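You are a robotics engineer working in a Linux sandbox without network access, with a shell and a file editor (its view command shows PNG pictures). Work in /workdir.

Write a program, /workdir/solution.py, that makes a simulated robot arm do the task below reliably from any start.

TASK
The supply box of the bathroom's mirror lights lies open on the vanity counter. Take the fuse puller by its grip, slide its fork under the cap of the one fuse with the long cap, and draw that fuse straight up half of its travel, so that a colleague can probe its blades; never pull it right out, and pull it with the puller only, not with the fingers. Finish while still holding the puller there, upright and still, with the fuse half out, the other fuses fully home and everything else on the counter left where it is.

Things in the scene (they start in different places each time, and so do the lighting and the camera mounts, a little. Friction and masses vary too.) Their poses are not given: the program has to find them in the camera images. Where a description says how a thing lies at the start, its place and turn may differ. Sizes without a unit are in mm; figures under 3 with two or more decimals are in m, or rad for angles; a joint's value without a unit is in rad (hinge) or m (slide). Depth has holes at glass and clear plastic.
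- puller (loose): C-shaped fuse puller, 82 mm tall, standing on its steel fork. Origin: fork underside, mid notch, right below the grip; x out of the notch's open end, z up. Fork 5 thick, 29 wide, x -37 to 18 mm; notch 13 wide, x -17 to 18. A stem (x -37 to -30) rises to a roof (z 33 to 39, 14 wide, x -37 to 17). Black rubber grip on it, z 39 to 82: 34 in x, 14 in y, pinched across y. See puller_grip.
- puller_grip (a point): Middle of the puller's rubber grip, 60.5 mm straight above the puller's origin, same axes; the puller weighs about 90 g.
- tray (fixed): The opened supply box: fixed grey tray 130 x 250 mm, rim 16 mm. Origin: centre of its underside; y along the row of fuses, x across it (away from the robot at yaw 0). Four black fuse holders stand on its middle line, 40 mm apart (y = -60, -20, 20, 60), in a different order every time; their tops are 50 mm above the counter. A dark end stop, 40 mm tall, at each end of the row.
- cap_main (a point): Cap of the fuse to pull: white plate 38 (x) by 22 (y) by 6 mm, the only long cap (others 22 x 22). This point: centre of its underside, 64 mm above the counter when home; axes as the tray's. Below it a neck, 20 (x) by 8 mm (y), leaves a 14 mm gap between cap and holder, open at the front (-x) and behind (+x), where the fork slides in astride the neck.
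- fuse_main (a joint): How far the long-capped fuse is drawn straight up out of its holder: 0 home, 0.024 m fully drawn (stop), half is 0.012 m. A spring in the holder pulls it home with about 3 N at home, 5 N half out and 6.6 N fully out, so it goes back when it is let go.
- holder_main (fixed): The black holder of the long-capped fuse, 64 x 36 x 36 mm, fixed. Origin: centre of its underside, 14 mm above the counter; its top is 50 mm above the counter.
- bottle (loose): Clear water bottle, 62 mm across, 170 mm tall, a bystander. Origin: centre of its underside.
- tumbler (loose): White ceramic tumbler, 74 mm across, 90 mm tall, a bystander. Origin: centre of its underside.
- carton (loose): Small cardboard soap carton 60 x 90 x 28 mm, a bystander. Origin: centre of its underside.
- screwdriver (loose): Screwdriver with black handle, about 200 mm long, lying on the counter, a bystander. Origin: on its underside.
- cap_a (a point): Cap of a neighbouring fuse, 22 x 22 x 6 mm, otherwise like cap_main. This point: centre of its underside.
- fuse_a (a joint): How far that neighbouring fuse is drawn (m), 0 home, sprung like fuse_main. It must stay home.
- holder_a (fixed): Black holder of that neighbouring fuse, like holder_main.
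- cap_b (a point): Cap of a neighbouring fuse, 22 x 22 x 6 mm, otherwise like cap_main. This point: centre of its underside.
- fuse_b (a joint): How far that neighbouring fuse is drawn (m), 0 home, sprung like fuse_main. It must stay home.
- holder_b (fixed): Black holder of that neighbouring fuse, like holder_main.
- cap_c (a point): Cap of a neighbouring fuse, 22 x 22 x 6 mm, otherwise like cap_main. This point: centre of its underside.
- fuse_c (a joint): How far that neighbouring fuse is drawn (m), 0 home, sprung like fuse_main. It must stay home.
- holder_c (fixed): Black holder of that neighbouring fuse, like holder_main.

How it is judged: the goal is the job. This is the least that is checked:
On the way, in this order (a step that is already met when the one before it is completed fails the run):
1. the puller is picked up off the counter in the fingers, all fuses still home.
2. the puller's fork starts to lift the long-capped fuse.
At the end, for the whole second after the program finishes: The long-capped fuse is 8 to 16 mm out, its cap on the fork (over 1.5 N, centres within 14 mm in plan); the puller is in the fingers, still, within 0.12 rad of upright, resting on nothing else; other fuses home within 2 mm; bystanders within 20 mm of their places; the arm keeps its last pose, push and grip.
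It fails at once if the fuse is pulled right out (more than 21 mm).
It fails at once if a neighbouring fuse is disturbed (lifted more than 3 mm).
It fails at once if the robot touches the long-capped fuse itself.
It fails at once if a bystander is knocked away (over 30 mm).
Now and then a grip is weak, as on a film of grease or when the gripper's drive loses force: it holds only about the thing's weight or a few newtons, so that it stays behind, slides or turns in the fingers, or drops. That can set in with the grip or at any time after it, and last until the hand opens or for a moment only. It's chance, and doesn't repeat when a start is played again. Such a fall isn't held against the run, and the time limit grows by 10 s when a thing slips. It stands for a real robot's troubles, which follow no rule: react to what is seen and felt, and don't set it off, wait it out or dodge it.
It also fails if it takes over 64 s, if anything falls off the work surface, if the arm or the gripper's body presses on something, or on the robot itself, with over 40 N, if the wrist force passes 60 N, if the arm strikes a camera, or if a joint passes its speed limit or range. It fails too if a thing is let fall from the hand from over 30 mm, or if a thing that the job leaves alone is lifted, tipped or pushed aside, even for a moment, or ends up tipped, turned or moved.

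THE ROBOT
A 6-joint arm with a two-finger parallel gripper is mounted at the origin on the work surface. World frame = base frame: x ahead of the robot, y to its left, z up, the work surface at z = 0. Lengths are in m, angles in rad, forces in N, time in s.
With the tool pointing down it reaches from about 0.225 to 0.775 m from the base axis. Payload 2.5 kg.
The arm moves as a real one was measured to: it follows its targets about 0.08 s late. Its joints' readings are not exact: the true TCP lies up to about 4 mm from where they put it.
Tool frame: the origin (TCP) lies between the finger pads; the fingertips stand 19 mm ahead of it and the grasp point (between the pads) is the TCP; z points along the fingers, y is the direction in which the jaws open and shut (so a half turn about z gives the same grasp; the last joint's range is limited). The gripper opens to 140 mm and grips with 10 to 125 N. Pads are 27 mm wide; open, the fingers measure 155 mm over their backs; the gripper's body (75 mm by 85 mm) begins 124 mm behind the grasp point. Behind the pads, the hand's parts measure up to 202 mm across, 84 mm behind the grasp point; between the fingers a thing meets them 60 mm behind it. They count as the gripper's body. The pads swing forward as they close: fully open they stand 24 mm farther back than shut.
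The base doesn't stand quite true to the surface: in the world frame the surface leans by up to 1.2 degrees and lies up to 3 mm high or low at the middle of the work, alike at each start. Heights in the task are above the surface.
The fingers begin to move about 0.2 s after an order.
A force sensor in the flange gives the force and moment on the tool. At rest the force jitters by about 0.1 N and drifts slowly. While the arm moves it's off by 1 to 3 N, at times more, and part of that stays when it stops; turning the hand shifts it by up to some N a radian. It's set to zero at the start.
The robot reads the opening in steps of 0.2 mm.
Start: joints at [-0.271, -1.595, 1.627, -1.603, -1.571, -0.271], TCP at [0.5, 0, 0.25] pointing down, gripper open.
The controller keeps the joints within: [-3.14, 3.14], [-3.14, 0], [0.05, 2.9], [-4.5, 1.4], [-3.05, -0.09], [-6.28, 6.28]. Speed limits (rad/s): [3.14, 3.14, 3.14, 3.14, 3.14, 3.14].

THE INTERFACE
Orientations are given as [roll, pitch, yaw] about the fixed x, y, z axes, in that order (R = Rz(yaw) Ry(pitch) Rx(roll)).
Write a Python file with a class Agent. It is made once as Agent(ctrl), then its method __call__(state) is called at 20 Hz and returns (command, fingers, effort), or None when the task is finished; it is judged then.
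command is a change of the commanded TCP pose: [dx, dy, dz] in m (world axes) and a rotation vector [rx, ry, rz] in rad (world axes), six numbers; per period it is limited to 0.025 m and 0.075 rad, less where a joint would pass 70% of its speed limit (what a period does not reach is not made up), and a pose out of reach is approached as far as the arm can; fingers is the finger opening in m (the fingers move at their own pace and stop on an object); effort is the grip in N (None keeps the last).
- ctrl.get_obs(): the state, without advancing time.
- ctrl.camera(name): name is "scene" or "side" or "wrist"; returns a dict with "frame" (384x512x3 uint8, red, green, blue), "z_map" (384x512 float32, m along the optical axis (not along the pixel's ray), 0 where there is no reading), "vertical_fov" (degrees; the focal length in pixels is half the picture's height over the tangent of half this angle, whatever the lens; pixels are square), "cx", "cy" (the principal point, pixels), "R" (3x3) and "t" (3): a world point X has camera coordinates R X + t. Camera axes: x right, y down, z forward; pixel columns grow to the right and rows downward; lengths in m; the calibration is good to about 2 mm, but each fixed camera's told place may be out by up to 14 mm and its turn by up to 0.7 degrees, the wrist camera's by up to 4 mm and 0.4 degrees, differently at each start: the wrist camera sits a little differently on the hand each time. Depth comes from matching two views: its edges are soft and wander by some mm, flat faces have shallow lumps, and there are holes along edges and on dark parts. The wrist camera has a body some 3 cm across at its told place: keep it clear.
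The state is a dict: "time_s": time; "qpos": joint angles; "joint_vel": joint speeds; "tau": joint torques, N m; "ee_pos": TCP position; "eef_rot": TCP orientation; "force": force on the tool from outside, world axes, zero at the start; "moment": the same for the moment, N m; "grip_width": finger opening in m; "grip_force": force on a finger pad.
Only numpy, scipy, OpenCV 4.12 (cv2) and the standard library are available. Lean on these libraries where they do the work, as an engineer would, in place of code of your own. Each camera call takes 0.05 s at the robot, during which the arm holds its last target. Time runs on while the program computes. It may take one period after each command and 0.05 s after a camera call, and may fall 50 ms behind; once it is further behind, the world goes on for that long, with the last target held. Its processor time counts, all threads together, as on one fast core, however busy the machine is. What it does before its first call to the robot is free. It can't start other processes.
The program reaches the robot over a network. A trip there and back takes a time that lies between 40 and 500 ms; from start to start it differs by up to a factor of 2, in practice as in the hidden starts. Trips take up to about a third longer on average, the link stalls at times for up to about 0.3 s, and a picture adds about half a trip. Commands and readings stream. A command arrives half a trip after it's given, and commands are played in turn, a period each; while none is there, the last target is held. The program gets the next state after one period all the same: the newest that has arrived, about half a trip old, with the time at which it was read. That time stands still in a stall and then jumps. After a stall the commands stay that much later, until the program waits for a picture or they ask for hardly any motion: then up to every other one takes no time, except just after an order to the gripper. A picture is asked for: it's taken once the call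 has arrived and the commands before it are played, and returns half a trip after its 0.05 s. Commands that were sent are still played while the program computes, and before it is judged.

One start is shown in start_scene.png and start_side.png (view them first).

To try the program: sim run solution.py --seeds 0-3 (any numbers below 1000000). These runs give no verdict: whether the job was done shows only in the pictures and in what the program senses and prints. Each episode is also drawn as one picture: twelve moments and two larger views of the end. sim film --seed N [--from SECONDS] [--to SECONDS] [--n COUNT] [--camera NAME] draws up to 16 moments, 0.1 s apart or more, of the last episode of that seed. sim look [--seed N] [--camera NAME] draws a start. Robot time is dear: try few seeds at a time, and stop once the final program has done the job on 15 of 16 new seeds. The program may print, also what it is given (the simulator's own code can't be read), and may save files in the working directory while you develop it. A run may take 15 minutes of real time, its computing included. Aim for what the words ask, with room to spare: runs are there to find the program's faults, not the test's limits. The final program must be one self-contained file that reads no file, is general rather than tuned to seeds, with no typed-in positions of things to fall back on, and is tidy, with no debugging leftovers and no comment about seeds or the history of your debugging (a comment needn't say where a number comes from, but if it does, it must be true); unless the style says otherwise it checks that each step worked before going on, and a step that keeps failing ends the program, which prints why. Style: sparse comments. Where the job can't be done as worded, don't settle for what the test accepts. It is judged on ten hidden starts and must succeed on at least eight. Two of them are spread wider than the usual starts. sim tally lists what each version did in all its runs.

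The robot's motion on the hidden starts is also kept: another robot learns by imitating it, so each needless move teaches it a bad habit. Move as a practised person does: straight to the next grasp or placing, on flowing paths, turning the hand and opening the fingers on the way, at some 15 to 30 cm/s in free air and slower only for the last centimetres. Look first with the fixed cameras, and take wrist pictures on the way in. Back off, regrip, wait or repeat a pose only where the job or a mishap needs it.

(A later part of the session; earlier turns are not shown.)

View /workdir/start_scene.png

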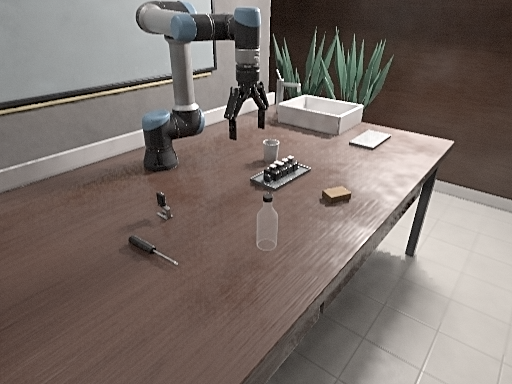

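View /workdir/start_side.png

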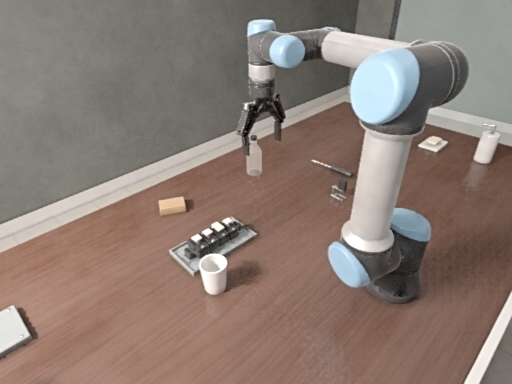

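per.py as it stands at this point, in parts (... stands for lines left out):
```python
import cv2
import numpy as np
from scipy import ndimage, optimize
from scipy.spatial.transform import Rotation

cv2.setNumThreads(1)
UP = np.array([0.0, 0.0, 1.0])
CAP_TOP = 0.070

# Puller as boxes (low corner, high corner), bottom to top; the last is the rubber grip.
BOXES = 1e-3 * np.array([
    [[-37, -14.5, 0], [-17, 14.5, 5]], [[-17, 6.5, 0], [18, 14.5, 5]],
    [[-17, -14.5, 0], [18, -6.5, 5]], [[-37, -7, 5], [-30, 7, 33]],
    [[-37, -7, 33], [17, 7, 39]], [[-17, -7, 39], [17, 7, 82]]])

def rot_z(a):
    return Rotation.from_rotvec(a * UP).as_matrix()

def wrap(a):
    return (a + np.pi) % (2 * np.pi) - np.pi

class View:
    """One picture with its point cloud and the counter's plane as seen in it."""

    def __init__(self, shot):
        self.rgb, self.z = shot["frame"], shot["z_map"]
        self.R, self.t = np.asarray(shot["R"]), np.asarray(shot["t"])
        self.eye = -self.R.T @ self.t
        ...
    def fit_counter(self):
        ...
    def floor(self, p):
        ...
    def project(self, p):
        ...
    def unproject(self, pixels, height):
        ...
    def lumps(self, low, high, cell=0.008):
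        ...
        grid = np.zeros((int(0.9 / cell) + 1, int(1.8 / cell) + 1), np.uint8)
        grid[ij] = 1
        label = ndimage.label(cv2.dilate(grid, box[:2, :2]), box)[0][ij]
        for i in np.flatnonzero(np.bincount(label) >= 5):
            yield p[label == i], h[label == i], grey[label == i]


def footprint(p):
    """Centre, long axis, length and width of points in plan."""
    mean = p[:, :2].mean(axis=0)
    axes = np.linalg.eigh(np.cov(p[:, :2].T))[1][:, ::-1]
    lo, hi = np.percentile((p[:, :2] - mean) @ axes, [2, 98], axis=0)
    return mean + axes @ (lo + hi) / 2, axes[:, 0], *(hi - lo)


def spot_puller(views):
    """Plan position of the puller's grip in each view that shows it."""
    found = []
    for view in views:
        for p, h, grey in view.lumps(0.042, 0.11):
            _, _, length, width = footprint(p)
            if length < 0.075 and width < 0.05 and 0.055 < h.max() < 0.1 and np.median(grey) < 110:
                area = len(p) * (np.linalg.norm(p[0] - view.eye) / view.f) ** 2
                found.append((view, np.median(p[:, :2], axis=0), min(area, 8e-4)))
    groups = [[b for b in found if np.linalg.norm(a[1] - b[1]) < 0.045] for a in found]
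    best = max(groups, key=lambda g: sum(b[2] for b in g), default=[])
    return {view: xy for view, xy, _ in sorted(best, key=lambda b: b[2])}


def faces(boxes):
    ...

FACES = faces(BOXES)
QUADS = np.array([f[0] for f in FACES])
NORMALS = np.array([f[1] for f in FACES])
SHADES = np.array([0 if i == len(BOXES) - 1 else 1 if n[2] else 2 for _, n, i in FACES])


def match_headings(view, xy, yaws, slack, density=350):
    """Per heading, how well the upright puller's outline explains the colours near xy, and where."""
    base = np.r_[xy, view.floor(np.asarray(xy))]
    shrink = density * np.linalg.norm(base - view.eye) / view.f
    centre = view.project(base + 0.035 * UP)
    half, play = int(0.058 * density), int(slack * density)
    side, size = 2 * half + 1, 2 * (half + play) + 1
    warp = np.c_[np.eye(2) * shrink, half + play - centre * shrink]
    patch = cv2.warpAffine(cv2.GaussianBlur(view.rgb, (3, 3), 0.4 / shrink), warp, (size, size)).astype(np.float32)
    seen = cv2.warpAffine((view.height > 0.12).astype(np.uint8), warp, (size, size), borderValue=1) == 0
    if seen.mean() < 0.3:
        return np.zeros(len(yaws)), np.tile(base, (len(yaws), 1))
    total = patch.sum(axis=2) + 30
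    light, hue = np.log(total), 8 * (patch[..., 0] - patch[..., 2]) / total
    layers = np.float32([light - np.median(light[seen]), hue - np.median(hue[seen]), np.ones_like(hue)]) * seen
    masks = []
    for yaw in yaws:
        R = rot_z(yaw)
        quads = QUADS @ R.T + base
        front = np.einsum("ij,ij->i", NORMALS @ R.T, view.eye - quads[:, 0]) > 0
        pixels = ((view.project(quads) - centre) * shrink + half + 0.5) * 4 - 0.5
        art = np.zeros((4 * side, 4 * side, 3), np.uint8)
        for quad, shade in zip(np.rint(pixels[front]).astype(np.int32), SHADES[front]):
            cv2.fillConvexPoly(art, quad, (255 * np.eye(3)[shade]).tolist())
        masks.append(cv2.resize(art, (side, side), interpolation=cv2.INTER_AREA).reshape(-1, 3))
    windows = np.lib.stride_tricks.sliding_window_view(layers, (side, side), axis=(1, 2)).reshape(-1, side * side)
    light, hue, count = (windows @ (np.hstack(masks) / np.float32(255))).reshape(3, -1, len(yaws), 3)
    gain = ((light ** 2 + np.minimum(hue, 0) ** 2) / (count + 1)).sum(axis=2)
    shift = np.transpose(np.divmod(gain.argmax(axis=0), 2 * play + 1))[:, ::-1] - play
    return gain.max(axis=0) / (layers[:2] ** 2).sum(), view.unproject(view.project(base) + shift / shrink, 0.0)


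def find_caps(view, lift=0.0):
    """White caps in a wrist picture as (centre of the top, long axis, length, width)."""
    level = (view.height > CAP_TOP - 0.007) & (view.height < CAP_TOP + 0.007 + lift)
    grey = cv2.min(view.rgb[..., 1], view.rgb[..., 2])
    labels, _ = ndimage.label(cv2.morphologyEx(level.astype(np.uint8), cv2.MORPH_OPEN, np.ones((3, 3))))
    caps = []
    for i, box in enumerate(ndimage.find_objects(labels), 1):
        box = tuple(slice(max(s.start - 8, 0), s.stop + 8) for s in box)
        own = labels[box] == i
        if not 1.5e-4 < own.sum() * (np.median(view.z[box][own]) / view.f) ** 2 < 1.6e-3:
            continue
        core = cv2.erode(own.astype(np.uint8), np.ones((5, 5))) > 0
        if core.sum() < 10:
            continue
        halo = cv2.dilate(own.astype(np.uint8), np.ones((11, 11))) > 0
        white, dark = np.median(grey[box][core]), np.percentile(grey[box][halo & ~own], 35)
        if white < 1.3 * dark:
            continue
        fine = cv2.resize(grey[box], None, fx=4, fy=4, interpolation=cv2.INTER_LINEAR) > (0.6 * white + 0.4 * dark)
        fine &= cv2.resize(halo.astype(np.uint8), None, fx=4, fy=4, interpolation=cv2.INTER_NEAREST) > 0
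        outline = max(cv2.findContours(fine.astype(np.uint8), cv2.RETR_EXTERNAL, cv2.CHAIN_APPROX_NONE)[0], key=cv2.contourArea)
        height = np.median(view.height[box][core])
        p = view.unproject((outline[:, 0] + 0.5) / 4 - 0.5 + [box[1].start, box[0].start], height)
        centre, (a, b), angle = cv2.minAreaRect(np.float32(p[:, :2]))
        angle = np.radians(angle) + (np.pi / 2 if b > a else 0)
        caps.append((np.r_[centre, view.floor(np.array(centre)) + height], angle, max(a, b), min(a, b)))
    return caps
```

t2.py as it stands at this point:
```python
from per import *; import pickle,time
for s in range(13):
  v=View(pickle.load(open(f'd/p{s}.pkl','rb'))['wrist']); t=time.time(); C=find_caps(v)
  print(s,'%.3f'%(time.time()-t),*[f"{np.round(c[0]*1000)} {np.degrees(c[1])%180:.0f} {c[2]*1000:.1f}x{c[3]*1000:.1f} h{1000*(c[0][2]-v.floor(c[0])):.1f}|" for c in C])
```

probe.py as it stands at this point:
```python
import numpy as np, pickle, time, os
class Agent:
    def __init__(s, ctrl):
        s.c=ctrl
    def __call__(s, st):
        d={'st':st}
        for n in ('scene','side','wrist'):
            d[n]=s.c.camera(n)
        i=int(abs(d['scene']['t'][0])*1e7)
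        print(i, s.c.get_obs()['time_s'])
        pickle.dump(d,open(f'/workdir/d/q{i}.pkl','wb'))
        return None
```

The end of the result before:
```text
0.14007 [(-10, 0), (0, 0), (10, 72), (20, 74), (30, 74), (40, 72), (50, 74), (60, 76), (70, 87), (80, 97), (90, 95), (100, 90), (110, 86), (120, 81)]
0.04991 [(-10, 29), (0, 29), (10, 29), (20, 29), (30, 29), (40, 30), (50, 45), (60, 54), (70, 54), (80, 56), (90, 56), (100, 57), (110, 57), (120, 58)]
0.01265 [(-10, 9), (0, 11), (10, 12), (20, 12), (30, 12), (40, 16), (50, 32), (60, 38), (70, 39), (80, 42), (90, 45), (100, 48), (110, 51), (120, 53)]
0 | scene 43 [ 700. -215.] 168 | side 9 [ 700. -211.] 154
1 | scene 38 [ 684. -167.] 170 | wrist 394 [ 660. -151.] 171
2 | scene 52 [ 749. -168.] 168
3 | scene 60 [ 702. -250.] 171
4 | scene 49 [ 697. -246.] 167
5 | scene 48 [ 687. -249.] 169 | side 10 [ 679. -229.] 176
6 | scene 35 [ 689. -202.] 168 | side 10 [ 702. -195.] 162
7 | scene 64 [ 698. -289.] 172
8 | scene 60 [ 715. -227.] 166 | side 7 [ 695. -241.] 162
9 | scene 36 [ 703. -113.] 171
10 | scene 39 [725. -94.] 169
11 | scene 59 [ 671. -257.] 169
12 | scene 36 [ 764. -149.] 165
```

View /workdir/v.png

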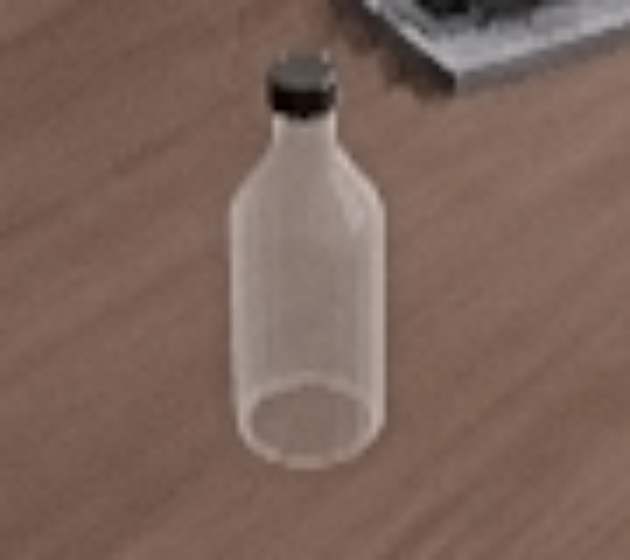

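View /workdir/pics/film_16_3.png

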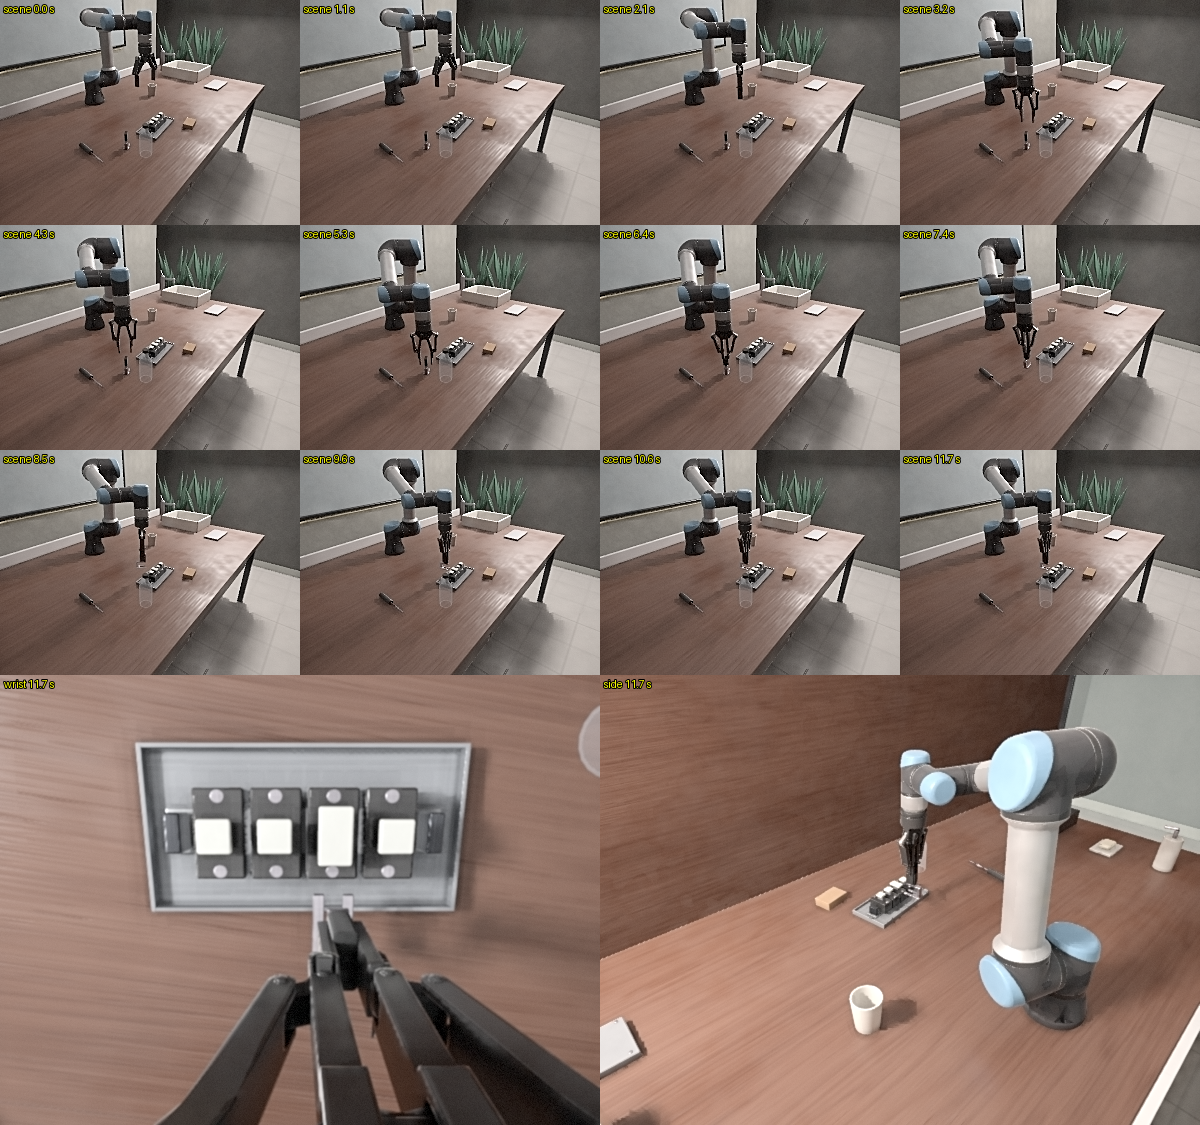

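```bash
cd /workdir; python3 - <<'E'
t=open('per.py').read()
t=t[:t.index('def find_caps')]
t+='''class Model:
    """A rigid thing made of boxes, fitted to a wrist picture by its faces' depth and its edges."""

    def __init__(self, boxes):
        self.boxes = np.asarray(boxes)
        spots, rims = [], []
        for quad, normal, _ in faces(self.boxes):
            a, b = quad[1] - quad[0], quad[3] - quad[0]
            spots += [(quad[0] + u * a + v * b, normal) for u in self.ticks(a) for v in self.ticks(b)]
            for k in range(4):
                along = quad[k - 3] - quad[k]
                out = quad[k] - quad[k - 1]
                out = out / np.linalg.norm(out)
                if abs(normal).argmax() > abs(out).argmax():
                    rims += [(quad[k] + u * along, along / np.linalg.norm(along), normal, out) for u in self.ticks(along)]
        spots, rims = np.array(spots), np.array(rims)
        self.spots = spots[~self.inside(spots[:, 0] + 1e-4 * spots[:, 1])]
        p, _, n, m = rims.transpose(1, 0, 2)
        self.rims = rims[~(self.inside(p + 1e-4 * (n - m)) | self.inside(p + 1e-4 * (m - n)))]

    @staticmethod
    def ticks(side):
        length = np.linalg.norm(side)
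        count = max(int((length - 0.003) / 0.002), 1)
        return 0.5 + (np.arange(count) - (count - 1) / 2) * 0.002 / length

    def inside(self, p):
        return ((p[:, None] > self.boxes[:, 0]) & (p[:, None] < self.boxes[:, 1])).all(axis=2).any(axis=1)

    def in_sight(self, p, eye, margin=0.0):
        ray = (eye - p + 1e-9)[:, None]
        a, b = (self.boxes[:, 0] - margin - p[:, None]) / ray, (self.boxes[:, 1] + margin - p[:, None]) / ray
        enter, leave = np.minimum(a, b).max(axis=2), np.maximum(a, b).min(axis=2)
        return ~((leave > enter) & (leave > 0) & ((enter > 0) | (margin == 0))).any(axis=1)

    def visible_spots(self, eye):
        p, n = self.spots.transpose(1, 0, 2)
        facing = np.einsum("ij,ij->i", n, eye - p) > 0.2 * np.linalg.norm(eye)
        p, n = p[facing], n[facing]
        keep = self.in_sight(p + 1e-4 * n, eye) & self.in_sight(p, eye, 0.002)
        return p[keep], n[keep]

    def search(self, view, turns, places):
        """The pose out of all turns and places whose faces best agree with the depth."""
        best = (-np.inf, None, None)
        for R in turns:
            p = self.visible_spots(R.T @ (view.eye - places.mean(axis=0)))[0]
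            gap = view.gap((p[::len(p) // 70 + 1] @ R.T + places[:, None]).astype(np.float32))
            score = (np.clip(1 - abs(gap) / 0.005, 0, 1) - (gap > 0.008)).mean(axis=1)
            if score.max() > best[0]:
                best = (score.max(), R, places[score.argmax()])
        return best

    def fit(self, view, R, t, freedom):
        """Refine a pose; freedom is the spread allowed in its shifts and turns. Also the share of faces seen."""
        prior = np.diag(1 / np.asarray(freedom, float))
        moved = np.zeros(6)
        for reach in (4.0, 3.0, 2.0, 1.5):
            eye = R.T @ (view.eye - t)
            p, n = self.visible_spots(eye)
            gap = view.gap(p @ R.T + t)
            ray = (p - eye) / ((p @ R.T + t) @ view.R[2] + view.t[2])[:, None]
            rows = [np.c_[n, np.cross(p, n)] / 0.001]
            errors = [gap * np.einsum("ij,ij->i", ray, n) / 0.001]
            weights = [0.5 * (abs(gap) < 0.003 * reach)]

            p, along, n, m = self.rims.transpose(1, 0, 2)
            keep = self.in_sight(p + 1e-4 * (n + m), eye) & (view.gap(p @ R.T + t) > -0.012)
            p, along = p[keep], along[keep]
            across = np.cross(along, p - eye)
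            across /= np.linalg.norm(across, axis=1)[:, None]
            pixel = view.project(p @ R.T + t)
            normal = (view.project((p + 1e-4 * across) @ R.T + t) - pixel) / 1e-4
            scale = np.linalg.norm(normal, axis=1)[:, None]
            offset, strength = view.edge_offsets(pixel, normal / scale, reach)
            rows.append(np.c_[across, np.cross(p, across)] * scale / 0.6)
            errors.append(offset / 0.6)
            weights.append(strength)

            J, e, w = np.vstack(rows), np.concatenate(errors), np.concatenate(weights)
            step = np.zeros(6)
            for spread in (reach, reach, 1.0, 1.0):
                k = (w / np.hypot(1, (e - J @ step) / spread))[:, None]
                step = np.linalg.lstsq(np.vstack([J * k, prior]), np.r_[e * k[:, 0], -prior @ moved], rcond=None)[0]
            moved += step
            R, t = R @ Rotation.from_rotvec(step[3:]).as_matrix(), t + R @ step[:3]
        return R, t, np.mean(abs(gap) < 0.004) if len(gap) else 0.0


PULLER = Model(BOXES)
LONG_CAP = 1e-3 * np.array([[-19, -11, -0.2], [19, 11, 0]])
SHORT_CAP = 1e-3 * np.array([[-11, -11, -0.2], [11, 11, 0]])


def find_long_cap(view, heading):
    """Centre of the long cap's top and the tray's yaw nearest to heading, or None."""
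    level = (abs(view.height - CAP_TOP) < 0.006).astype(np.uint8)
    labels, _ = ndimage.label(cv2.morphologyEx(level, cv2.MORPH_OPEN, np.ones((3, 3))))
    tops = []
    for i, box in enumerate(ndimage.find_objects(labels), 1):
        own = labels[box] == i
        p = view.xyz[box][own].astype(float)
        area = len(p) * (np.median(view.z[box][own]) / view.f) ** 2
        if 2.5e-4 < area < 1.2e-3 and footprint(p)[2] < 0.048:
            tops.append(p)
    centres = np.array([p.mean(axis=0) for p in tops])
    for p, centre in sorted(zip(tops, centres), key=lambda c: -len(c[0])):
        pitches = np.linalg.norm(centres - centre, axis=1) / PITCH
        mates = (abs(pitches - np.rint(pitches)) < 0.15) & (pitches < 3.5)
        if mates.sum() < 2:
            continue
        row = footprint(centres[mates])[1]
        yaw = heading + wrap(2 * (np.arctan2(-row[0], row[1]) - heading)) / 2
        R = rot_z(yaw)
        if np.ptp(np.percentile(p @ R[:, 0], [2, 98])) < 0.030:
            continue
        slots = np.rint((centres[mates] - centre) @ R[:, 1] / PITCH)
        caps = Model([(SHORT_CAP if k else LONG_CAP) + [0, k * PITCH, 0] for k in slots])
        R, t, seen = caps.fit(view, R, centre, [0.01, 0.01, 0.01, 0.02, 0.02, 0.1])
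        if seen > 0.7:
            return t, yaw + wrap(yaw_of(R) - yaw)
    return None
'''
t=t.replace("    def lumps",'''    def gap(self, p):
        """Measured depth less the depth of points p; NaN where there is no reading."""
        q = p @ self.R.T + self.t
        u, v = np.moveaxis(np.rint(q[..., :2] / q[..., 2:] * self.f + self.c).astype(int), -1, 0)
        z = self.z[v.clip(0, self.z.shape[0] - 1), u.clip(0, self.z.shape[1] - 1)]
        return np.where((z > 0) & (u >= 0) & (v >= 0) & (u < self.z.shape[1]) & (v < self.z.shape[0]), z - q[..., 2], -0.01)

    def edge_offsets(self, pixels, normals, reach):
        """Distance along each normal to the picture's nearby edge, and a weight for it."""
        if not len(pixels):
            return np.zeros(0), np.zeros(0)
        s = np.arange(-reach - 0.5, reach + 0.6, 0.25)
        at = np.float32(pixels[:, None] + s[:, None] * normals[:, None])
        line = cv2.remap(self.rgb, at, None, cv2.INTER_CUBIC, borderMode=cv2.BORDER_REPLICATE).astype(float)
        slope = np.linalg.norm(line[:, 4:] - line[:, :-4], axis=2)
        peak = (slope * (1 - 0.4 * (s[2:-2] / reach) ** 2)).argmax(axis=1)
        inner = (peak > 0) & (peak < slope.shape[1] - 1)
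        return s[2:-2][peak], inner * np.clip(slope[np.arange(len(peak)), peak] / 40, 0, 1)

    def lumps''').replace("NaN where there is no reading","points with no reading count as just hidden").replace("CAP_TOP = 0.070","CAP_TOP = 0.070\nPITCH = 0.040")
t=t.replace("def wrap","def yaw_of(R):\n    return np.arctan2(R[1, 0], R[0, 0])\n\ndef wrap")
open('per.py','w').write(t)
E
cat > t3.py <<'E'
from per import *; import pickle,time
np.set_printoptions(precision=1,suppress=True,linewidth=200)
def draw(v,M,R,t,c):
    im=cv2.warpAffine(v.rgb[...,::-1],np.c_[np.eye(2)*4,200-c*4],(400,400),flags=cv2.INTER_CUBIC)
    p,a,n,m=M.rims.transpose(1,0,2); p=p[M.in_sight(p+1e-4*(n+m),R.T@(v.eye-t))]
    for q in v.project(p@R.T+t): cv2.circle(im,tuple(np.rint((q-c)*4+200).astype(int).tolist()),1,(0,255,0),-1)
    return im
if __name__=='__main__':
  for s in range(13):
    v=View(pickle.load(open(f'd/p{s}.pkl','rb'))['wrist']); t=time.time(); C=find_long_cap(v,0); print(s,C and (C[0]*1000,np.degrees(C[1])),time.time()-t)
  rows=[]
  for s in (1,2,3):
    S,L=pickle.load(open(f'd/a{s}.pkl','rb')); row=[]
    for k in (3,4,5,6):
      n,c,p,y,st=S[k]; v=View(c); Rh=rot_z(y); tcp=v.eye-Rh@[.082,.0237,.2054]; t0=time.time()
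      if k==3: R,t,q=PULLER.fit(v,rot_z(S[4][3]),S[4][2]-.064*UP,[.01,.01,.005,.005,.005,.2])
      else:
        g=np.mgrid[-.01:.011:.002,-.006:.007:.003,-.1:-.054:.003].reshape(3,-1).T
        sc,R,t=PULLER.search(v,[Rh@Rotation.from_rotvec([0,a,0]).as_matrix() for a in np.arange(-.4,.41,.08)],tcp+g@Rh.T); t1=time.time()-t0
        R,t,q=PULLER.fit(v,R,t,[.01,.01,.01,.002,.2,.002])
      print(s,k,Rh.T@(t-tcp)*1000,Rotation.from_matrix(Rh.T@R).as_rotvec()*1000,'h%.1f q%.2f %.3f'%((t[2]-v.floor(t))*1000,q,time.time()-t0),end=' ')
      if k>4: C=find_long_cap(v,y); print('cap',Rh.T@(C[0]-t)*1000,C[0]*1000,'%.3f'%(C[1]-y),end='')
      print()
      row.append(draw(v,PULLER,R,t,v.project(t+.02*UP)))
    row.append(draw(v,Model([LONG_CAP,SHORT_CAP+[0,.04,0]]),rot_z(C[1]),C[0],v.project(C[0])))
    rows.append(np.hstack(row))
  cv2.imwrite('v.png',np.vstack(rows))
E
python3 t3.py
```

View /workdir/v.png

```text
0 (array([618.4,  -2.5,  72.4]), np.float64(-20.869855569896927)) 0.02913665771484375
1 (array([557.9, 122.2,  73.5]), np.float64(29.839856861295956)) 0.026523828506469727
2 (array([558. ,  53.1,  70.7]), np.float64(-0.10614278905862554)) 0.027172088623046875
3 (array([595.3, -37.5,  70.6]), np.float64(8.792594481152559)) 0.027075767517089844
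4 (array([500.7, 165.7,  68. ]), np.float64(14.159207821123946)) 0.026456117630004883
5 (array([571.3, 206.5,  71.3]), np.float64(-20.85343024320305)) 0.02623462677001953
6 (array([422.1,  47.3,  75.3]), np.float64(1.9495001603227042)) 0.027818679809570312
7 (array([540.3, 184.5,  74. ]), np.float64(6.058765153351062)) 0.027287721633911133
8 (array([573.5, 149. ,  72.2]), np.float64(3.1016475015556586)) 0.026095867156982422
9 (array([562.3, -33.3,  73.5]), np.float64(-9.849293045341772)) 0.026560068130493164
10 (array([512. ,  90.7,  71.1]), np.float64(-27.656101143482392)) 0.026821136474609375
11 (array([503.5, 169.9,  72.6]), np.float64(-34.09305519517257)) 0.028131484985351562
12 (array([569.4, 213.6,  75.4]), np.float64(-2.8820850668024103)) 0.025463342666625977
1 3 [  -3.9    1.9 -137. ] [-18.3  -0.1   8.1] h-0.3 q0.98 0.013 
1 4 [ -1.8   2.6 -63.7] [-4.3  1.8  0.3] h0.4 q0.67 0.067 
1 5 [ -1.1   2.1 -64.1] [ 1.8  2.4 -0.5] h54.1 q0.75 0.065 cap [60.2 -3.1 15.7] [557.6 122.   74.1] -0.004
1 6 [ -0.9   2.3 -64.2] [ 1.6 -2.4 -0.8] h53.5 q0.76 0.066 cap [60.  -3.  16.3] [557.7 122.1  74.1] -0.003
2 3 [   1.7    3.3 -137.6] [ 21.5   7.4 138.4] h-0.3 q0.91 0.012 
2 4 [  0.   -1.  -63.9] [-2.4 43.4 -0.1] h0.1 q0.64 0.066 
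2 5 [  0.5  -0.5 -64. ] [-4.5 17.1  1. ] h53.8 q0.75 0.068 cap [59.9  1.3 16.2] [558.3  54.2  71.8] 0.000
2 6 [  0.8  -0.4 -63.9] [-6.8 -0.8  1.8] h53.5 q0.66 0.067 cap [59.6  1.3 16.6] [558.3  54.2  71.9] 0.001
3 3 [   1.1   -0.9 -134.2] [   8.8    3.  -129.4] h-0.0 q0.95 0.016 
3 4 [ -0.   -0.4 -63.1] [ 3.5 16.  -1.3] h0.5 q0.72 0.071 
3 5 [ -0.7  -0.1 -62.8] [-5.9 12.4  2.2] h54.9 q0.62 0.070 cap [61.5 -0.1 15.5] [595.8 -36.9  71.9] 0.002
3 6 [-13.6   0.1 -60.2] [  0.4 228.2  -0.1] h56.9 q0.39 0.062 cap [74.2  0.3 13.4] [595.8 -36.8  71.9] 0.001
```

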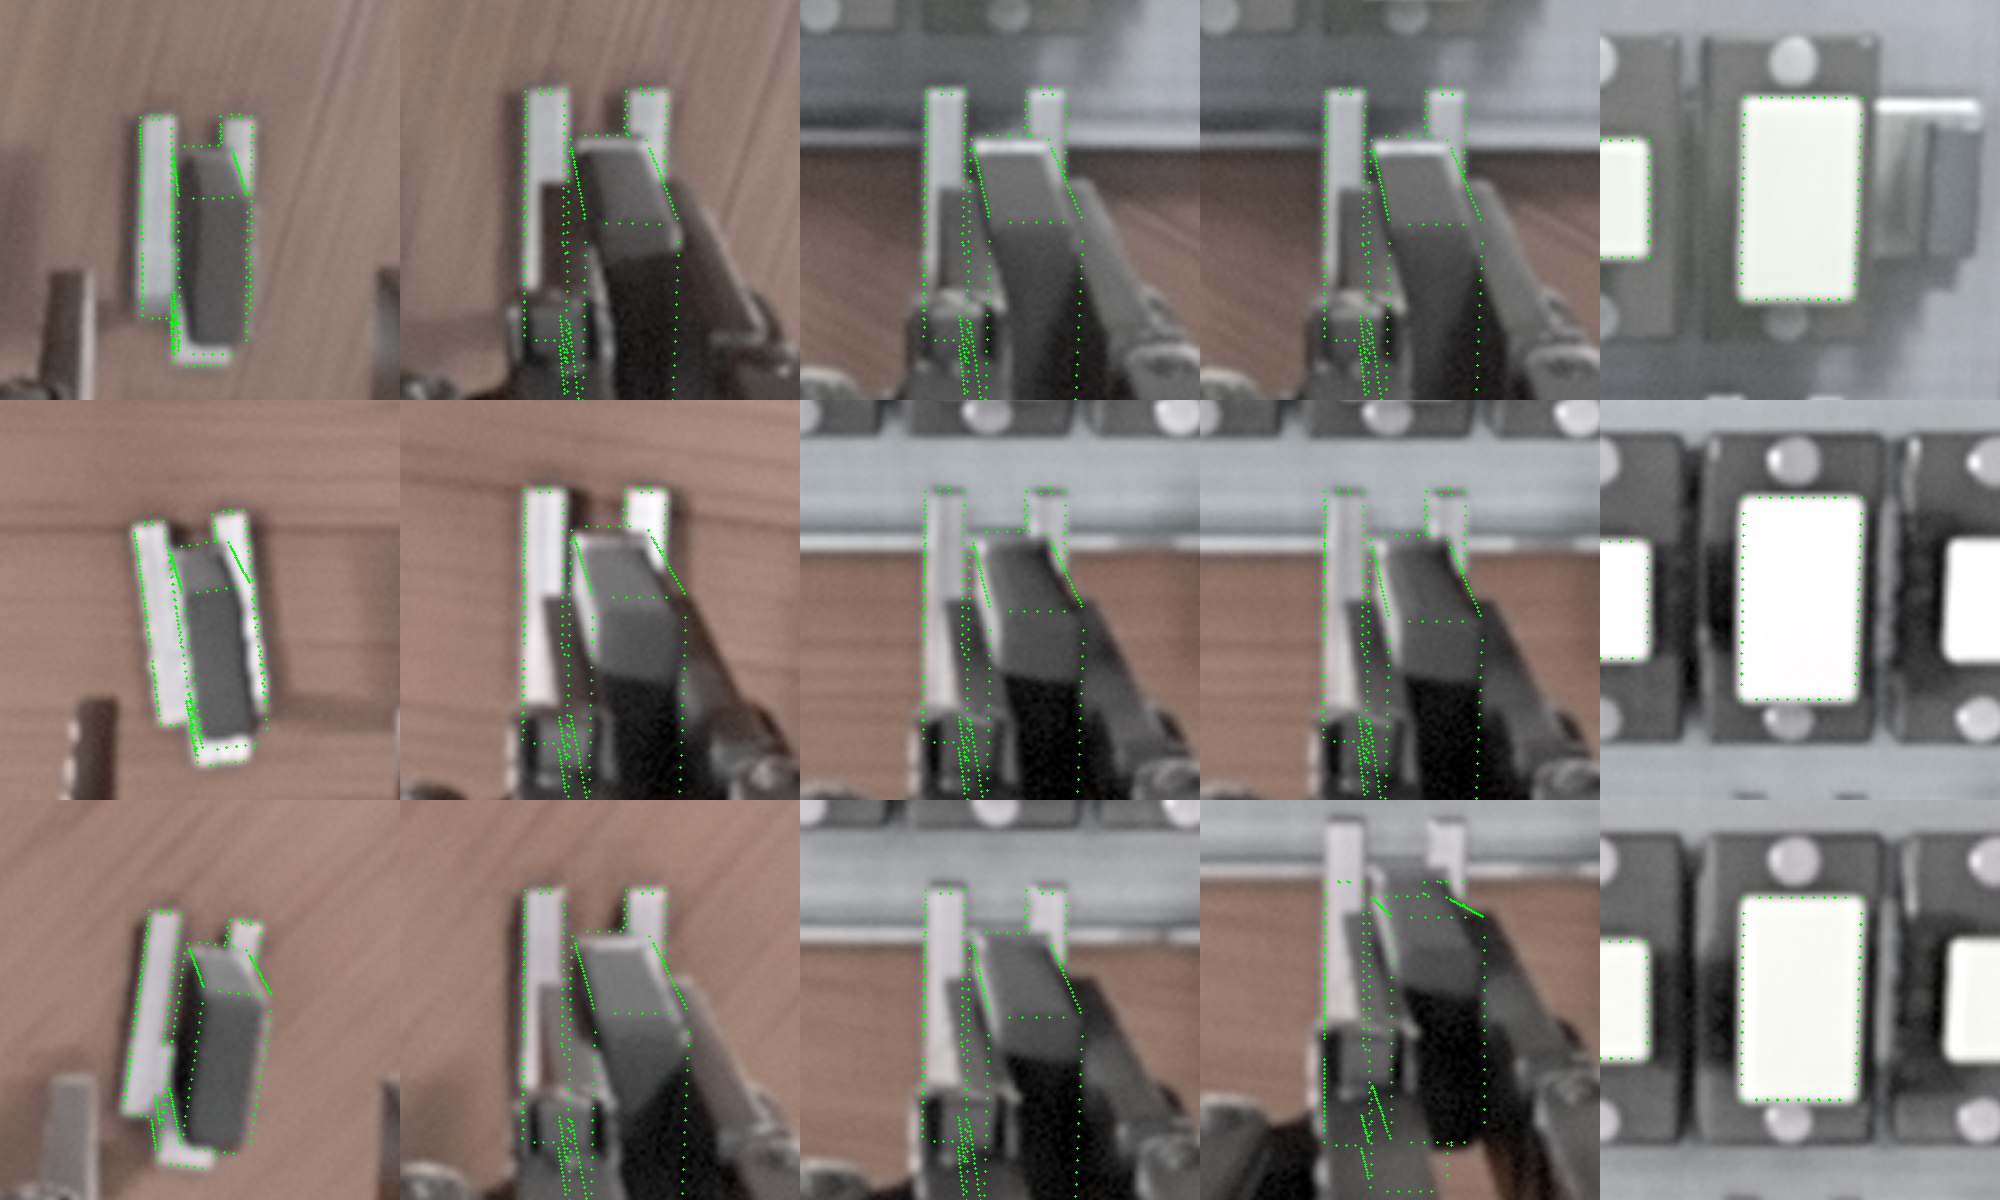

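```bash
cd /workdir; cat > solution.py <<'E'
"""Draw the long-capped fuse half out with the fuse puller and hold it there."""
import cv2
import numpy as np
from scipy import ndimage
from scipy.interpolate import BSpline
from scipy.spatial.transform import Rotation

cv2.setNumThreads(1)

PERIOD = 0.05
TIME_LIMIT = 64.0
UP = np.array([0.0, 0.0, 1.0])

CAP_TOP = 0.070
PITCH = 0.040
GAP_TOP, GAP_BOTTOM = -0.006, -0.020  # the gap under a cap, from the cap's top
FORK = 0.005
HALF_OUT = 0.012
LONG_CAP = 1e-3 * np.array([[-19, -11, -0.2], [19, 11, 0]])
SHORT_CAP = 1e-3 * np.array([[-11, -11, -0.2], [11, 11, 0]])
# The puller as boxes (low corner, high corner); the last is the rubber grip.
BOXES = 1e-3 * np.array([
    [[-37, -14.5, 0], [-17, 14.5, 5]], [[-17, 6.5, 0], [18, 14.5, 5]],
    [[-17, -14.5, 0], [18, -6.5, 5]], [[-37, -7, 5], [-30, 7, 33]],
    [[-37, -7, 33], [17, 7, 39]], [[-17, -7, 39], [17, 7, 82]]])

GRASP = 0.063 * UP  # TCP above the puller's origin
HOVER = 0.135 * UP
CARRY_HEIGHT = 0.095
STAND_OFF = np.array([-0.064, 0.0, -0.011])  # fork before the cap's top, tray axes
SEAT = np.array([-0.002, 0.0, (GAP_TOP + GAP_BOTTOM - FORK) / 2])
OPEN, EFFORT = 0.046, 45.0
FREE_SPEED, TURN_SPEED = 0.26, 1.4
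ATTEMPTS = 6


class Mishap(Exception):
    """A step did not work and may be tried again."""


def rot_z(angle):
    return Rotation.from_rotvec(angle * UP).as_matrix()


def rot_y(angle):
    return Rotation.from_rotvec([0, angle, 0]).as_matrix()


def turn_between(A, B):
    return Rotation.from_matrix(B @ A.T).as_rotvec()


def yaw_of(R):
    return np.arctan2(R[1, 0], R[0, 0])


def tilt_of(R):
    return np.arccos(np.clip(R[2, 2], -1, 1))


def wrap(angle):
    return (angle + np.pi) % (2 * np.pi) - np.pi


def grid(*axes):
    return np.stack(np.meshgrid(*axes), axis=-1).reshape(-1, len(axes))


def curve(points):
    """Dense samples of a smooth path from the first point to the last, guided by the others."""
    k = min(2, len(points) - 1)
    knots = np.r_[np.zeros(k), np.linspace(0, 1, len(points) - k + 1), np.ones(k)]
    return BSpline(knots, np.array(points), k)(np.linspace(0, 1, 120))


def footprint(p):
    """Centre, long axis, length and width of points in plan."""
    mean = p[:, :2].mean(axis=0)
    axes = np.linalg.eigh(np.cov(p[:, :2].T))[1][:, ::-1]
    lo, hi = np.percentile((p[:, :2] - mean) @ axes, [2, 98], axis=0)
    return mean + axes @ (lo + hi) / 2, axes[:, 0], *(hi - lo)


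def faces(boxes):
    """Corners, outward normal and box number of every face, from the bottom up."""
    out = []
    for i, (lo, hi) in enumerate(boxes):
        for axis in range(3):
            for sign, level in ((-1, lo), (1, hi)):
                quad = np.tile(level, (4, 1))
                a, b = (axis + 1) % 3, (axis + 2) % 3
                quad[:, a], quad[:, b] = [lo[a], hi[a], hi[a], lo[a]], [lo[b], lo[b], hi[b], hi[b]]
                out.append((quad, sign * np.eye(3)[axis], i))
    return sorted(out, key=lambda f: (f[0][:, 2].max(), f[1][2]))


E
python3 - <<'E'
t=open('per.py').read()
view=t[t.index('class View'):t.index('def footprint')]
spot=t[t.index('def spot_puller'):t.index('def faces')]
match=t[t.index('def match_headings'):t.index('class Model')]
model=t[t.index('class Model'):t.index('PULLER = Model')]
cap=t[t.index('def find_long_cap'):]
a=model.index('    def visible_spots'); b=model.index('    def fit(')
model=model[:a]+'''    def visible_spots(self, eye, stride=1):
        p, n = self.spots[::stride].transpose(1, 0, 2)
        facing = np.einsum("ij,ij->i", n, eye - p) > 0.2 * np.linalg.norm(eye)
        p, n = p[facing], n[facing]
        keep = self.in_sight(p + 1e-4 * n, eye) & self.in_sight(p, eye, 0.002)
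        return p[keep], n[keep]

    def agreement(self, view, R, places, band, stride=1):
        """For each place, the area in mm2 that the depth confirms, less the area it sees through."""
        p = self.visible_spots(R.T @ (view.eye - places.mean(axis=0)), stride)[0]
        gap = view.gap(p @ R.T + places[:, None])
        return 4 * stride * (np.clip(1 - abs(gap) / band, 0, 1) - (gap > 2 * band)).sum(axis=1)

    def locate(self, view, starts, freedom, expected=None):
        """Best fit out of starts, a list of (turn, places), as (agreement, turn, place)."""
        scores = [self.agreement(view, R, places, 0.005, 3) for R, places in starts]
        order = np.argsort([-s.max() for s in scores])[:3]
        poses = [(starts[i][0], starts[i][1][scores[i].argmax()]) for i in order]
        fits = [self.fit(view, R, t, freedom) for R, t in poses + ([expected] if expected else [])]
        return max(fits, key=lambda f: f[0])

'''+model[b:]
model=model.replace("Refine a pose; freedom is the spread allowed in its shifts and turns. Also the share of faces seen.","Refine a pose; freedom is the spread allowed in its three shifts and three turns.").replace("return R, t, np.mean(abs(gap) < 0.004) if len(gap) else 0.0","return self.agreement(view, R, t[None], 0.003)[0], R, t").replace("> -0.012)","> -0.008)")
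cap=cap.replace("R, t, seen = caps.fit","area, R, t = caps.fit").replace("if seen > 0.7:","if area > 400:").replace("return t, yaw + wrap(yaw_of(R) - yaw)","return t, yaw_of(R)")
match=match.replace("    masks = []\n","    parts = faces(BOXES)\n    corners, normals = np.array([f[0] for f in parts]), np.array([f[1] for f in parts])\n    shades = np.array([0 if i == len(BOXES) - 1 else 1 if n[2] else 2 for _, n, i in parts])\n    masks = []\n").replace("QUADS","corners").replace("NORMALS","normals").replace("SHADES","shades").replace(", slack, density=350",", slack=0.02, density=350")
open('solution.py','a').write(view+model+"PULLER = Model(BOXES)\nCORNERS = np.vstack([f[0] for f in faces(BOXES)])\n\n\n"+spot+match+cap)
E
cat >> solution.py <<'E'


def guess_puller(views):
    """Rough place and yaw of the standing puller from far views, or None."""
    spots = spot_puller(views)
    if not spots:
        return None
    yaws = np.radians(np.arange(0, 360, 15))
    mean = np.mean(list(spots.values()), axis=0)
    matches = [match_headings(view, spots.get(view, mean), yaws) for view in views]
    best = sum(scores for scores, _ in matches).argmax()
    place = max(matches, key=lambda m: m[0][best])[1][best]
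    return np.r_[place[:2], views[-1].floor(place)], yaws[best]


def guess_row(views):
    """Middle of the row of caps and the tray's yaw, or None."""
    rows = []
    for view in views:
        for p, h, _ in view.lumps(0.042, 0.11):
            centre, axis, length, width = footprint(p)
            if 0.12 < length < 0.24 and width < 0.1 and 0.058 < np.percentile(h, 98) < 0.08:
                rows.append((len(p), np.r_[centre, views[-1].floor(centre) + CAP_TOP], np.arctan2(-axis[0], axis[1])))
    return max(rows, key=lambda r: r[0])[1:] if rows else None


def find_standing(view, near):
    """Pose of the puller standing near a place, from a close wrist picture, or None."""
    turns = [rot_z(a) for a in np.radians(np.arange(0, 360, 15))]
    shifts = grid([-0.004, 0, 0.004], [-0.004, 0, 0.004], [0])
    tops = []
    for p, h, _ in view.lumps(0.073, 0.1):
        centre, _, length, _ = footprint(p)
        if len(p) > 60 and length < 0.05:
            tops.append(np.r_[centre, np.percentile(p[:, 2], 70) - BOXES[-1, 1, 2]])
    for base in sorted(tops, key=lambda b: np.linalg.norm(b[:2] - near[:2]))[:2]:
        area, R, t = PULLER.locate(view, [(R, base + shifts) for R in turns], [0.01, 0.01, 0.005, 0.005, 0.005, 0.2])
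        if area > 300:
            return R, t
    return None


def read_draw(view, cap, yaw):
    """How far the long cap stands above its home, or None if it is hidden."""
    p = (view.xyz[view.valid & (abs(view.height - CAP_TOP - 0.009) < 0.016)] - cap) @ rot_z(yaw)
    z = p[(p[:, 0] > 0.009) & (p[:, 0] < 0.017) & (abs(p[:, 1]) < 0.009), 2]
    return np.median(z) if len(z) >= 20 else None


class Agent:
    def __init__(self, ctrl):
        self.ctrl = ctrl
        self.state = ctrl.get_obs()
        self.pos = np.array(self.state["ee_pos"], float)
        # The hand's frame is the tool's with z up, so it matches that of the puller it holds.
        self.hand = Rotation.from_euler("xyz", self.state["eef_rot"]).as_matrix() @ np.diag([1, -1, -1])
        self.fingers = self.state["grip_width"]
        self.mount = None
        self.steps = self.job()

    def __call__(self, state):
        self.state = state
        return next(self.steps, None)

    # Motion and sensing

    def step(self, pos, hand):
        command = np.r_[pos - self.pos, turn_between(self.hand, hand)]
        self.pos, self.hand = pos, hand
        return command, self.fingers, EFFORT

    def wait(self, seconds, until=lambda: False):
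        for _ in range(round(seconds / PERIOD)):
            if until():
                return
            yield self.step(self.pos, self.hand)

    def turn_to(self, hand):
        """Rotation vector to a hand attitude, the long way round if the last joint needs it."""
        turn = turn_between(self.hand, hand)
        if abs(self.state["qpos"][5] - turn[2]) > 5.3:
            turn *= 1 - 2 * np.pi / np.linalg.norm(turn)
        return turn

    def move(self, points, hand=None, speed=FREE_SPEED, stop=lambda: False):
        """Follow a smooth path, turning on the way. Returns False if stop() cut it short."""
        path = curve([self.pos, *points])
        along = np.r_[0, np.cumsum(np.linalg.norm(np.diff(path, axis=0), axis=1) + 1e-9)]
        start = self.hand
        turn = np.zeros(3) if hand is None else self.turn_to(hand)
        top = 1 / max(along[-1] / speed, np.linalg.norm(turn) / TURN_SPEED, 0.05)
        done, rate, halted = 0.0, 0.0, False
        while done < 1:
            halted = halted or stop()
            if halted:
                rate -= top / (0.25 * speed / FREE_SPEED) * PERIOD
                if rate <= 0:
                    break
            else:
                brake = top / 0.5 * PERIOD
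                rate = min(top, rate + top / 0.35 * PERIOD,
                           np.sqrt(2 * brake * (1 - done) / PERIOD + brake ** 2 / 4) - brake / 2 + 1e-3)
            done = min(1.0, done + rate * PERIOD)
            pos = np.array([np.interp(done * along[-1], along, axis) for axis in path.T])
            yield self.step(pos, Rotation.from_rotvec(done * turn).as_matrix() @ start)
        return not halted

    def look(self):
        """A wrist picture, with the hand's pose at that moment."""
        view = View(self.ctrl.camera("wrist"))
        self.state = self.ctrl.get_obs()
        if self.mount is None:
            self.mount = view.R @ self.hand, self.hand.T @ (view.eye - self.pos)
        view.hand = view.R.T @ self.mount[0]
        view.tcp = view.eye - view.hand @ self.mount[1]
        if np.linalg.norm(view.tcp - self.pos) > 0.006:  # the arm fell short of its commands
            self.pos, self.hand = view.tcp, view.hand
        return view

    def empty(self):
        return self.state["grip_width"] < 0.007

    def clearance(self, path):
        """Least distance in plan from a path to the tall bystanders."""
        tall = self.clutter[self.clutter[:, 2] > 0.078]
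        return np.linalg.norm(path[:, None, :2] - tall[:, :2], axis=2).min(initial=1.0)

    def route(self, before, after):
        """Guide points from before to after, bowed sideways if a tall bystander is in the way."""
        a, b = [self.pos, *before][-1], after[0]
        side = np.cross(UP, b - a) / (np.linalg.norm((b - a)[:2]) + 1e-9)
        need = min(0.085, self.clearance(np.array([self.pos, after[-1]])) - 0.003)
        routes = [[*before, (a + b) / 2 + bow * side, *after] for bow in (0, 0.05, -0.05, 0.1, -0.1, 0.17, -0.17)]
        return max(routes, key=lambda r: min(self.clearance(curve([self.pos, *r])[::4]), need))

    # The job

    def job(self):
        try:
            self.survey()
        except Mishap as why:
            print(f"Gave up: {why}.")
            return
        self.task = self.pick
        for _ in range(ATTEMPTS):
            try:
                while self.task:
                    self.task = yield from self.task()
                return
            except Mishap as why:
                print(f"{self.state['time_s']:.1f} s: {why}.")
        print(f"Gave up after {ATTEMPTS} failed tries.")

    def survey(self):
        views = [View(self.ctrl.camera("scene")), View(self.ctrl.camera("side")), self.look()]
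        self.puller = guess_puller(views)
        row = find_long_cap(views[-1], 0.0) or guess_row(views)
        if self.puller is None or row is None:
            raise Mishap("the puller or the row of fuses is not in sight")
        self.cap, self.tray_yaw = row
        self.floor = views[-1].floor
        things = np.vstack([np.c_[p[:, :2], h] for view in views for p, h, _ in view.lumps(0.013, 0.18)])
        things = things[np.linalg.norm(things[:, :2] - self.puller[0][:2], axis=1) > 0.055]
        self.clutter = np.unique(np.round(things / 0.01), axis=0) * 0.01

    def pick(self):
        place, yaw = self.puller
        self.fingers = OPEN
        hover = place + HOVER
        yield from self.move(self.route([], [hover + 0.02 * UP, hover]), rot_z(yaw))
        found = find_standing(self.look(), place)
        if found is None:
            raise Mishap("the puller is not where it was expected")
        R, place = found
        self.puller = place, yaw_of(R)
        if abs(wrap(yaw_of(R) - yaw)) > 0.5:
            return self.pick
        yield from self.move([place + HOVER - 0.015 * UP, place + HOVER - 0.035 * UP, place + GRASP], rot_z(yaw_of(R)), 0.15)
        yield from self.close()
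        return self.carry

    def close(self):
        self.fingers = 0.0
        yield from self.wait(1.5, lambda: self.state["grip_force"] > 0.6 * EFFORT)
        self.held = np.eye(3), -GRASP
        if not 0.009 < self.state["grip_width"] < 0.018:
            raise Mishap("the fingers did not close on the grip")

    def carry(self):
        def cost(yaw):
            goal = self.cap + rot_z(yaw) @ STAND_OFF
            crowded = self.clearance(np.array([goal, self.cap])) < 0.09 or not 0.27 < np.hypot(*goal[:2]) < 0.74
            return 10 * crowded + abs(self.turn_to(rot_z(yaw))[2]) / TURN_SPEED + np.linalg.norm(goal - self.pos) / FREE_SPEED

        self.tray_yaw = min(self.tray_yaw, self.tray_yaw + np.pi, key=cost)
        goal = self.cap + rot_z(self.tray_yaw) @ STAND_OFF + GRASP
        level = self.floor(goal) + CARRY_HEIGHT + GRASP[2]
        points = self.route([np.r_[self.pos[:2], level]], [np.r_[goal[:2], level], goal])
        if not (yield from self.move(points, rot_z(self.tray_yaw), stop=self.empty)):
            raise Mishap("the puller was lost")
        return self.insert

    def see_held(self, view):
        """The puller's pose, and whether it has moved in the fingers."""
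        R, t = view.hand @ self.held[0], view.tcp + view.hand @ self.held[1]
        slides = grid(np.arange(-0.012, 0.013, 0.003), [-0.003, 0, 0.003], np.arange(-0.039, 0.01, 0.003)) @ view.hand.T
        starts = [(view.hand @ rot_y(a), view.tcp - view.hand @ rot_y(a) @ GRASP + slides) for a in np.arange(-0.4, 0.41, 0.1)]
        area, R, t = PULLER.locate(view, starts, [0.01, 0.01, 0.01, 0.002, 0.2, 0.002], (R, t))
        self.held = view.hand.T @ R, view.hand.T @ (t - view.tcp)
        print('held', round(area), np.round(self.held[1] * 1000, 1), np.round(turn_between(np.eye(3), self.held[0]), 3), np.round(self.state['force'], 1), round(self.state['grip_force']))
        return R, t

    def insert(self):
        view = self.look()
        row = find_long_cap(view, self.tray_yaw)
        if row is None:
            raise Mishap("the long cap is not in sight")
        self.cap, self.tray_yaw = row
        tray = rot_z(self.tray_yaw)
        R, t = self.see_held(view)
        x, y, z = tray.T @ (t - self.cap)
        print('before', np.round([x * 1000, y * 1000, z * 1000], 1))
        seat = self.cap + tray @ (SEAT - self.held[1])
        lead = min(x + 0.008, -0.046) - SEAT[0]
        yield from self.move([seat + lead * tray[:, 0], seat + (lead + 0.008) * tray[:, 0], seat], tray, 0.07)
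        return self.draw

    def draw(self):
        view = self.look()
        R, t = self.see_held(view)
        print('seat', np.round(rot_z(self.tray_yaw).T @ (t - self.cap) * 1000, 1), read_draw(view, self.cap, self.tray_yaw))
        yield from self.move([self.pos + (HALF_OUT + GAP_TOP - SEAT[2] - FORK) * UP], speed=0.03)
        view = self.look()
        R, t = self.see_held(view)
        print('out', np.round(rot_z(self.tray_yaw).T @ (t - self.cap) * 1000, 1), read_draw(view, self.cap, self.tray_yaw))
        yield from self.wait(0.5)
E
cat > rec.py <<'E'


_A = Agent
class _C:
    def __init__(s, c): s.c = c; s.shots = []
    def get_obs(s): return s.c.get_obs()
    def camera(s, n):
        r = s.c.camera(n); s.shots.append((n, r, s.a.pos.copy(), s.a.hand.copy(), s.c.get_obs())); return r
class Agent(_A):
    def __init__(s, ctrl):
        c = _C(ctrl); c.a = s; s.log = []; super().__init__(c)
    def __call__(s, st):
        try: r = super().__call__(st)
        except Exception:
            import traceback; print(traceback.format_exc()); r = None
        s.log.append((st, s.pos.copy(), s.fingers))
        if r is None:
            import pickle; i = int(abs(s.ctrl.shots[0][1]['t'][0]) * 1e7); print('ID', i)
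            pickle.dump((s.ctrl.shots, s.log), open(f'/workdir/d/q{i}.pkl', 'wb'))
        return r
E
cat > t4.py <<'E'
from solution import *; import pickle,time
np.set_printoptions(precision=3,suppress=True,linewidth=200)
for s in range(13):
  d=pickle.load(open(f'd/p{s}.pkl','rb')); V=[View(d[n]) for n in('scene','side','wrist')]
  print(s,guess_puller(V),guess_puller(V[:2])[1],guess_row(V[:2]),find_long_cap(V[2],0))
for s in (1,2,3):
  S,L=pickle.load(open(f'd/a{s}.pkl','rb')); v=View(S[3][1]); t=time.time(); R,p=find_standing(v,S[3][2]); print(yaw_of(R),S[4][3],p,S[4][2],PULLER.agreement(v,R,p[None],.003),time.time()-t)
E
python3 t4.py | sed 's/np.float64//g;s/array//g'
```

```text
0 (([ 0.492, -0.274,  0.   ]), (5.235987755982989)) 5.235987755982989 (([0.631, 0.013, 0.052]), (-0.28113951383990454)) (([ 0.618, -0.002,  0.072]), (-0.3660748123811467))
1 (([ 0.476, -0.291,  0.002]), (1.8325957145940461)) 1.8325957145940461 (([0.531, 0.169, 0.063]), (0.49127127420964506)) (([0.558, 0.122, 0.073]), (0.5204864612362095))
2 (([ 0.526, -0.296,  0.   ]), (0.0)) 0.0 (([0.577, 0.081, 0.073]), (0.0034268764257740867)) (([0.558, 0.053, 0.071]), (-0.00208233824376185))
3 (([ 0.58 , -0.26 , -0.002]), (2.356194490192345)) 2.356194490192345 (([ 0.601, -0.021,  0.081]), (0.14895900324010308)) (([ 0.595, -0.037,  0.071]), (0.15405803738167329))
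4 (([ 0.447, -0.262, -0.004]), (4.71238898038469)) 4.71238898038469 (([0.485, 0.227, 0.064]), (0.22226017087949684)) (([0.501, 0.166, 0.068]), (0.24632830288418173))
5 (([ 0.445, -0.302, -0.   ]), (1.5707963267948966)) 1.5707963267948966 (([0.548, 0.159, 0.077]), (-0.4013751636300189)) (([0.571, 0.207, 0.071]), (-0.36210989205079286))
6 (([ 0.604, -0.141,  0.003]), (2.0943951023931953)) 0.0 (([0.423, 0.036, 0.082]), (-0.030864535467808953)) (([0.422, 0.047, 0.075]), (0.03416905733433338))
7 (([ 0.524, -0.113,  0.004]), (3.4033920413889427)) 3.4033920413889427 (([0.548, 0.174, 0.073]), (0.0697507405199003)) (([0.54 , 0.185, 0.074]), (0.10569887225598928))
8 (([ 0.411, -0.238,  0.003]), (5.759586531581287)) 5.759586531581287 (([0.568, 0.118, 0.078]), (0.03978996872062887)) (([0.573, 0.149, 0.072]), (0.05454905878767074))
9 (([ 0.432, -0.272,  0.003]), (0.7853981633974483)) 0.7853981633974483 (([0.572, 0.049, 0.051]), (-0.12153227736336722)) (([ 0.562, -0.033,  0.074]), (-0.17190259263499308))
10 (([ 0.445, -0.19 , -0.001]), (0.7853981633974483)) 0.7853981633974483 (([0.525, 0.13 , 0.073]), (-0.46788693687552024)) (([0.512, 0.091, 0.071]), (-0.4831216052935102))
11 (([ 0.615, -0.179,  0.003]), (4.974188368183839)) 1.0471975511965976 (([0.51 , 0.169, 0.083]), (-0.54994879401618)) (([0.503, 0.17 , 0.073]), (-0.5940479031954724))
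12 (([ 0.392, -0.188,  0.003]), (3.141592653589793)) 3.141592653589793 (([0.578, 0.201, 0.071]), (-0.0004102013864218057)) (([0.569, 0.213, 0.075]), (-0.04927173032707824))
1.6836642345740809 1.8325957145940457 [ 0.475 -0.292 -0.   ] [ 0.475 -0.293  0.064] [362.434] 0.07990050315856934
0.1392886187581775 0.13962634015954636 [ 0.528 -0.291 -0.002] [ 0.528 -0.291  0.062] [326.869] 0.0658726692199707
2.2315625056941766 2.251474735072685 [ 0.58  -0.258 -0.   ] [ 0.58  -0.258  0.063] [364.024] 0.07891297340393066
```

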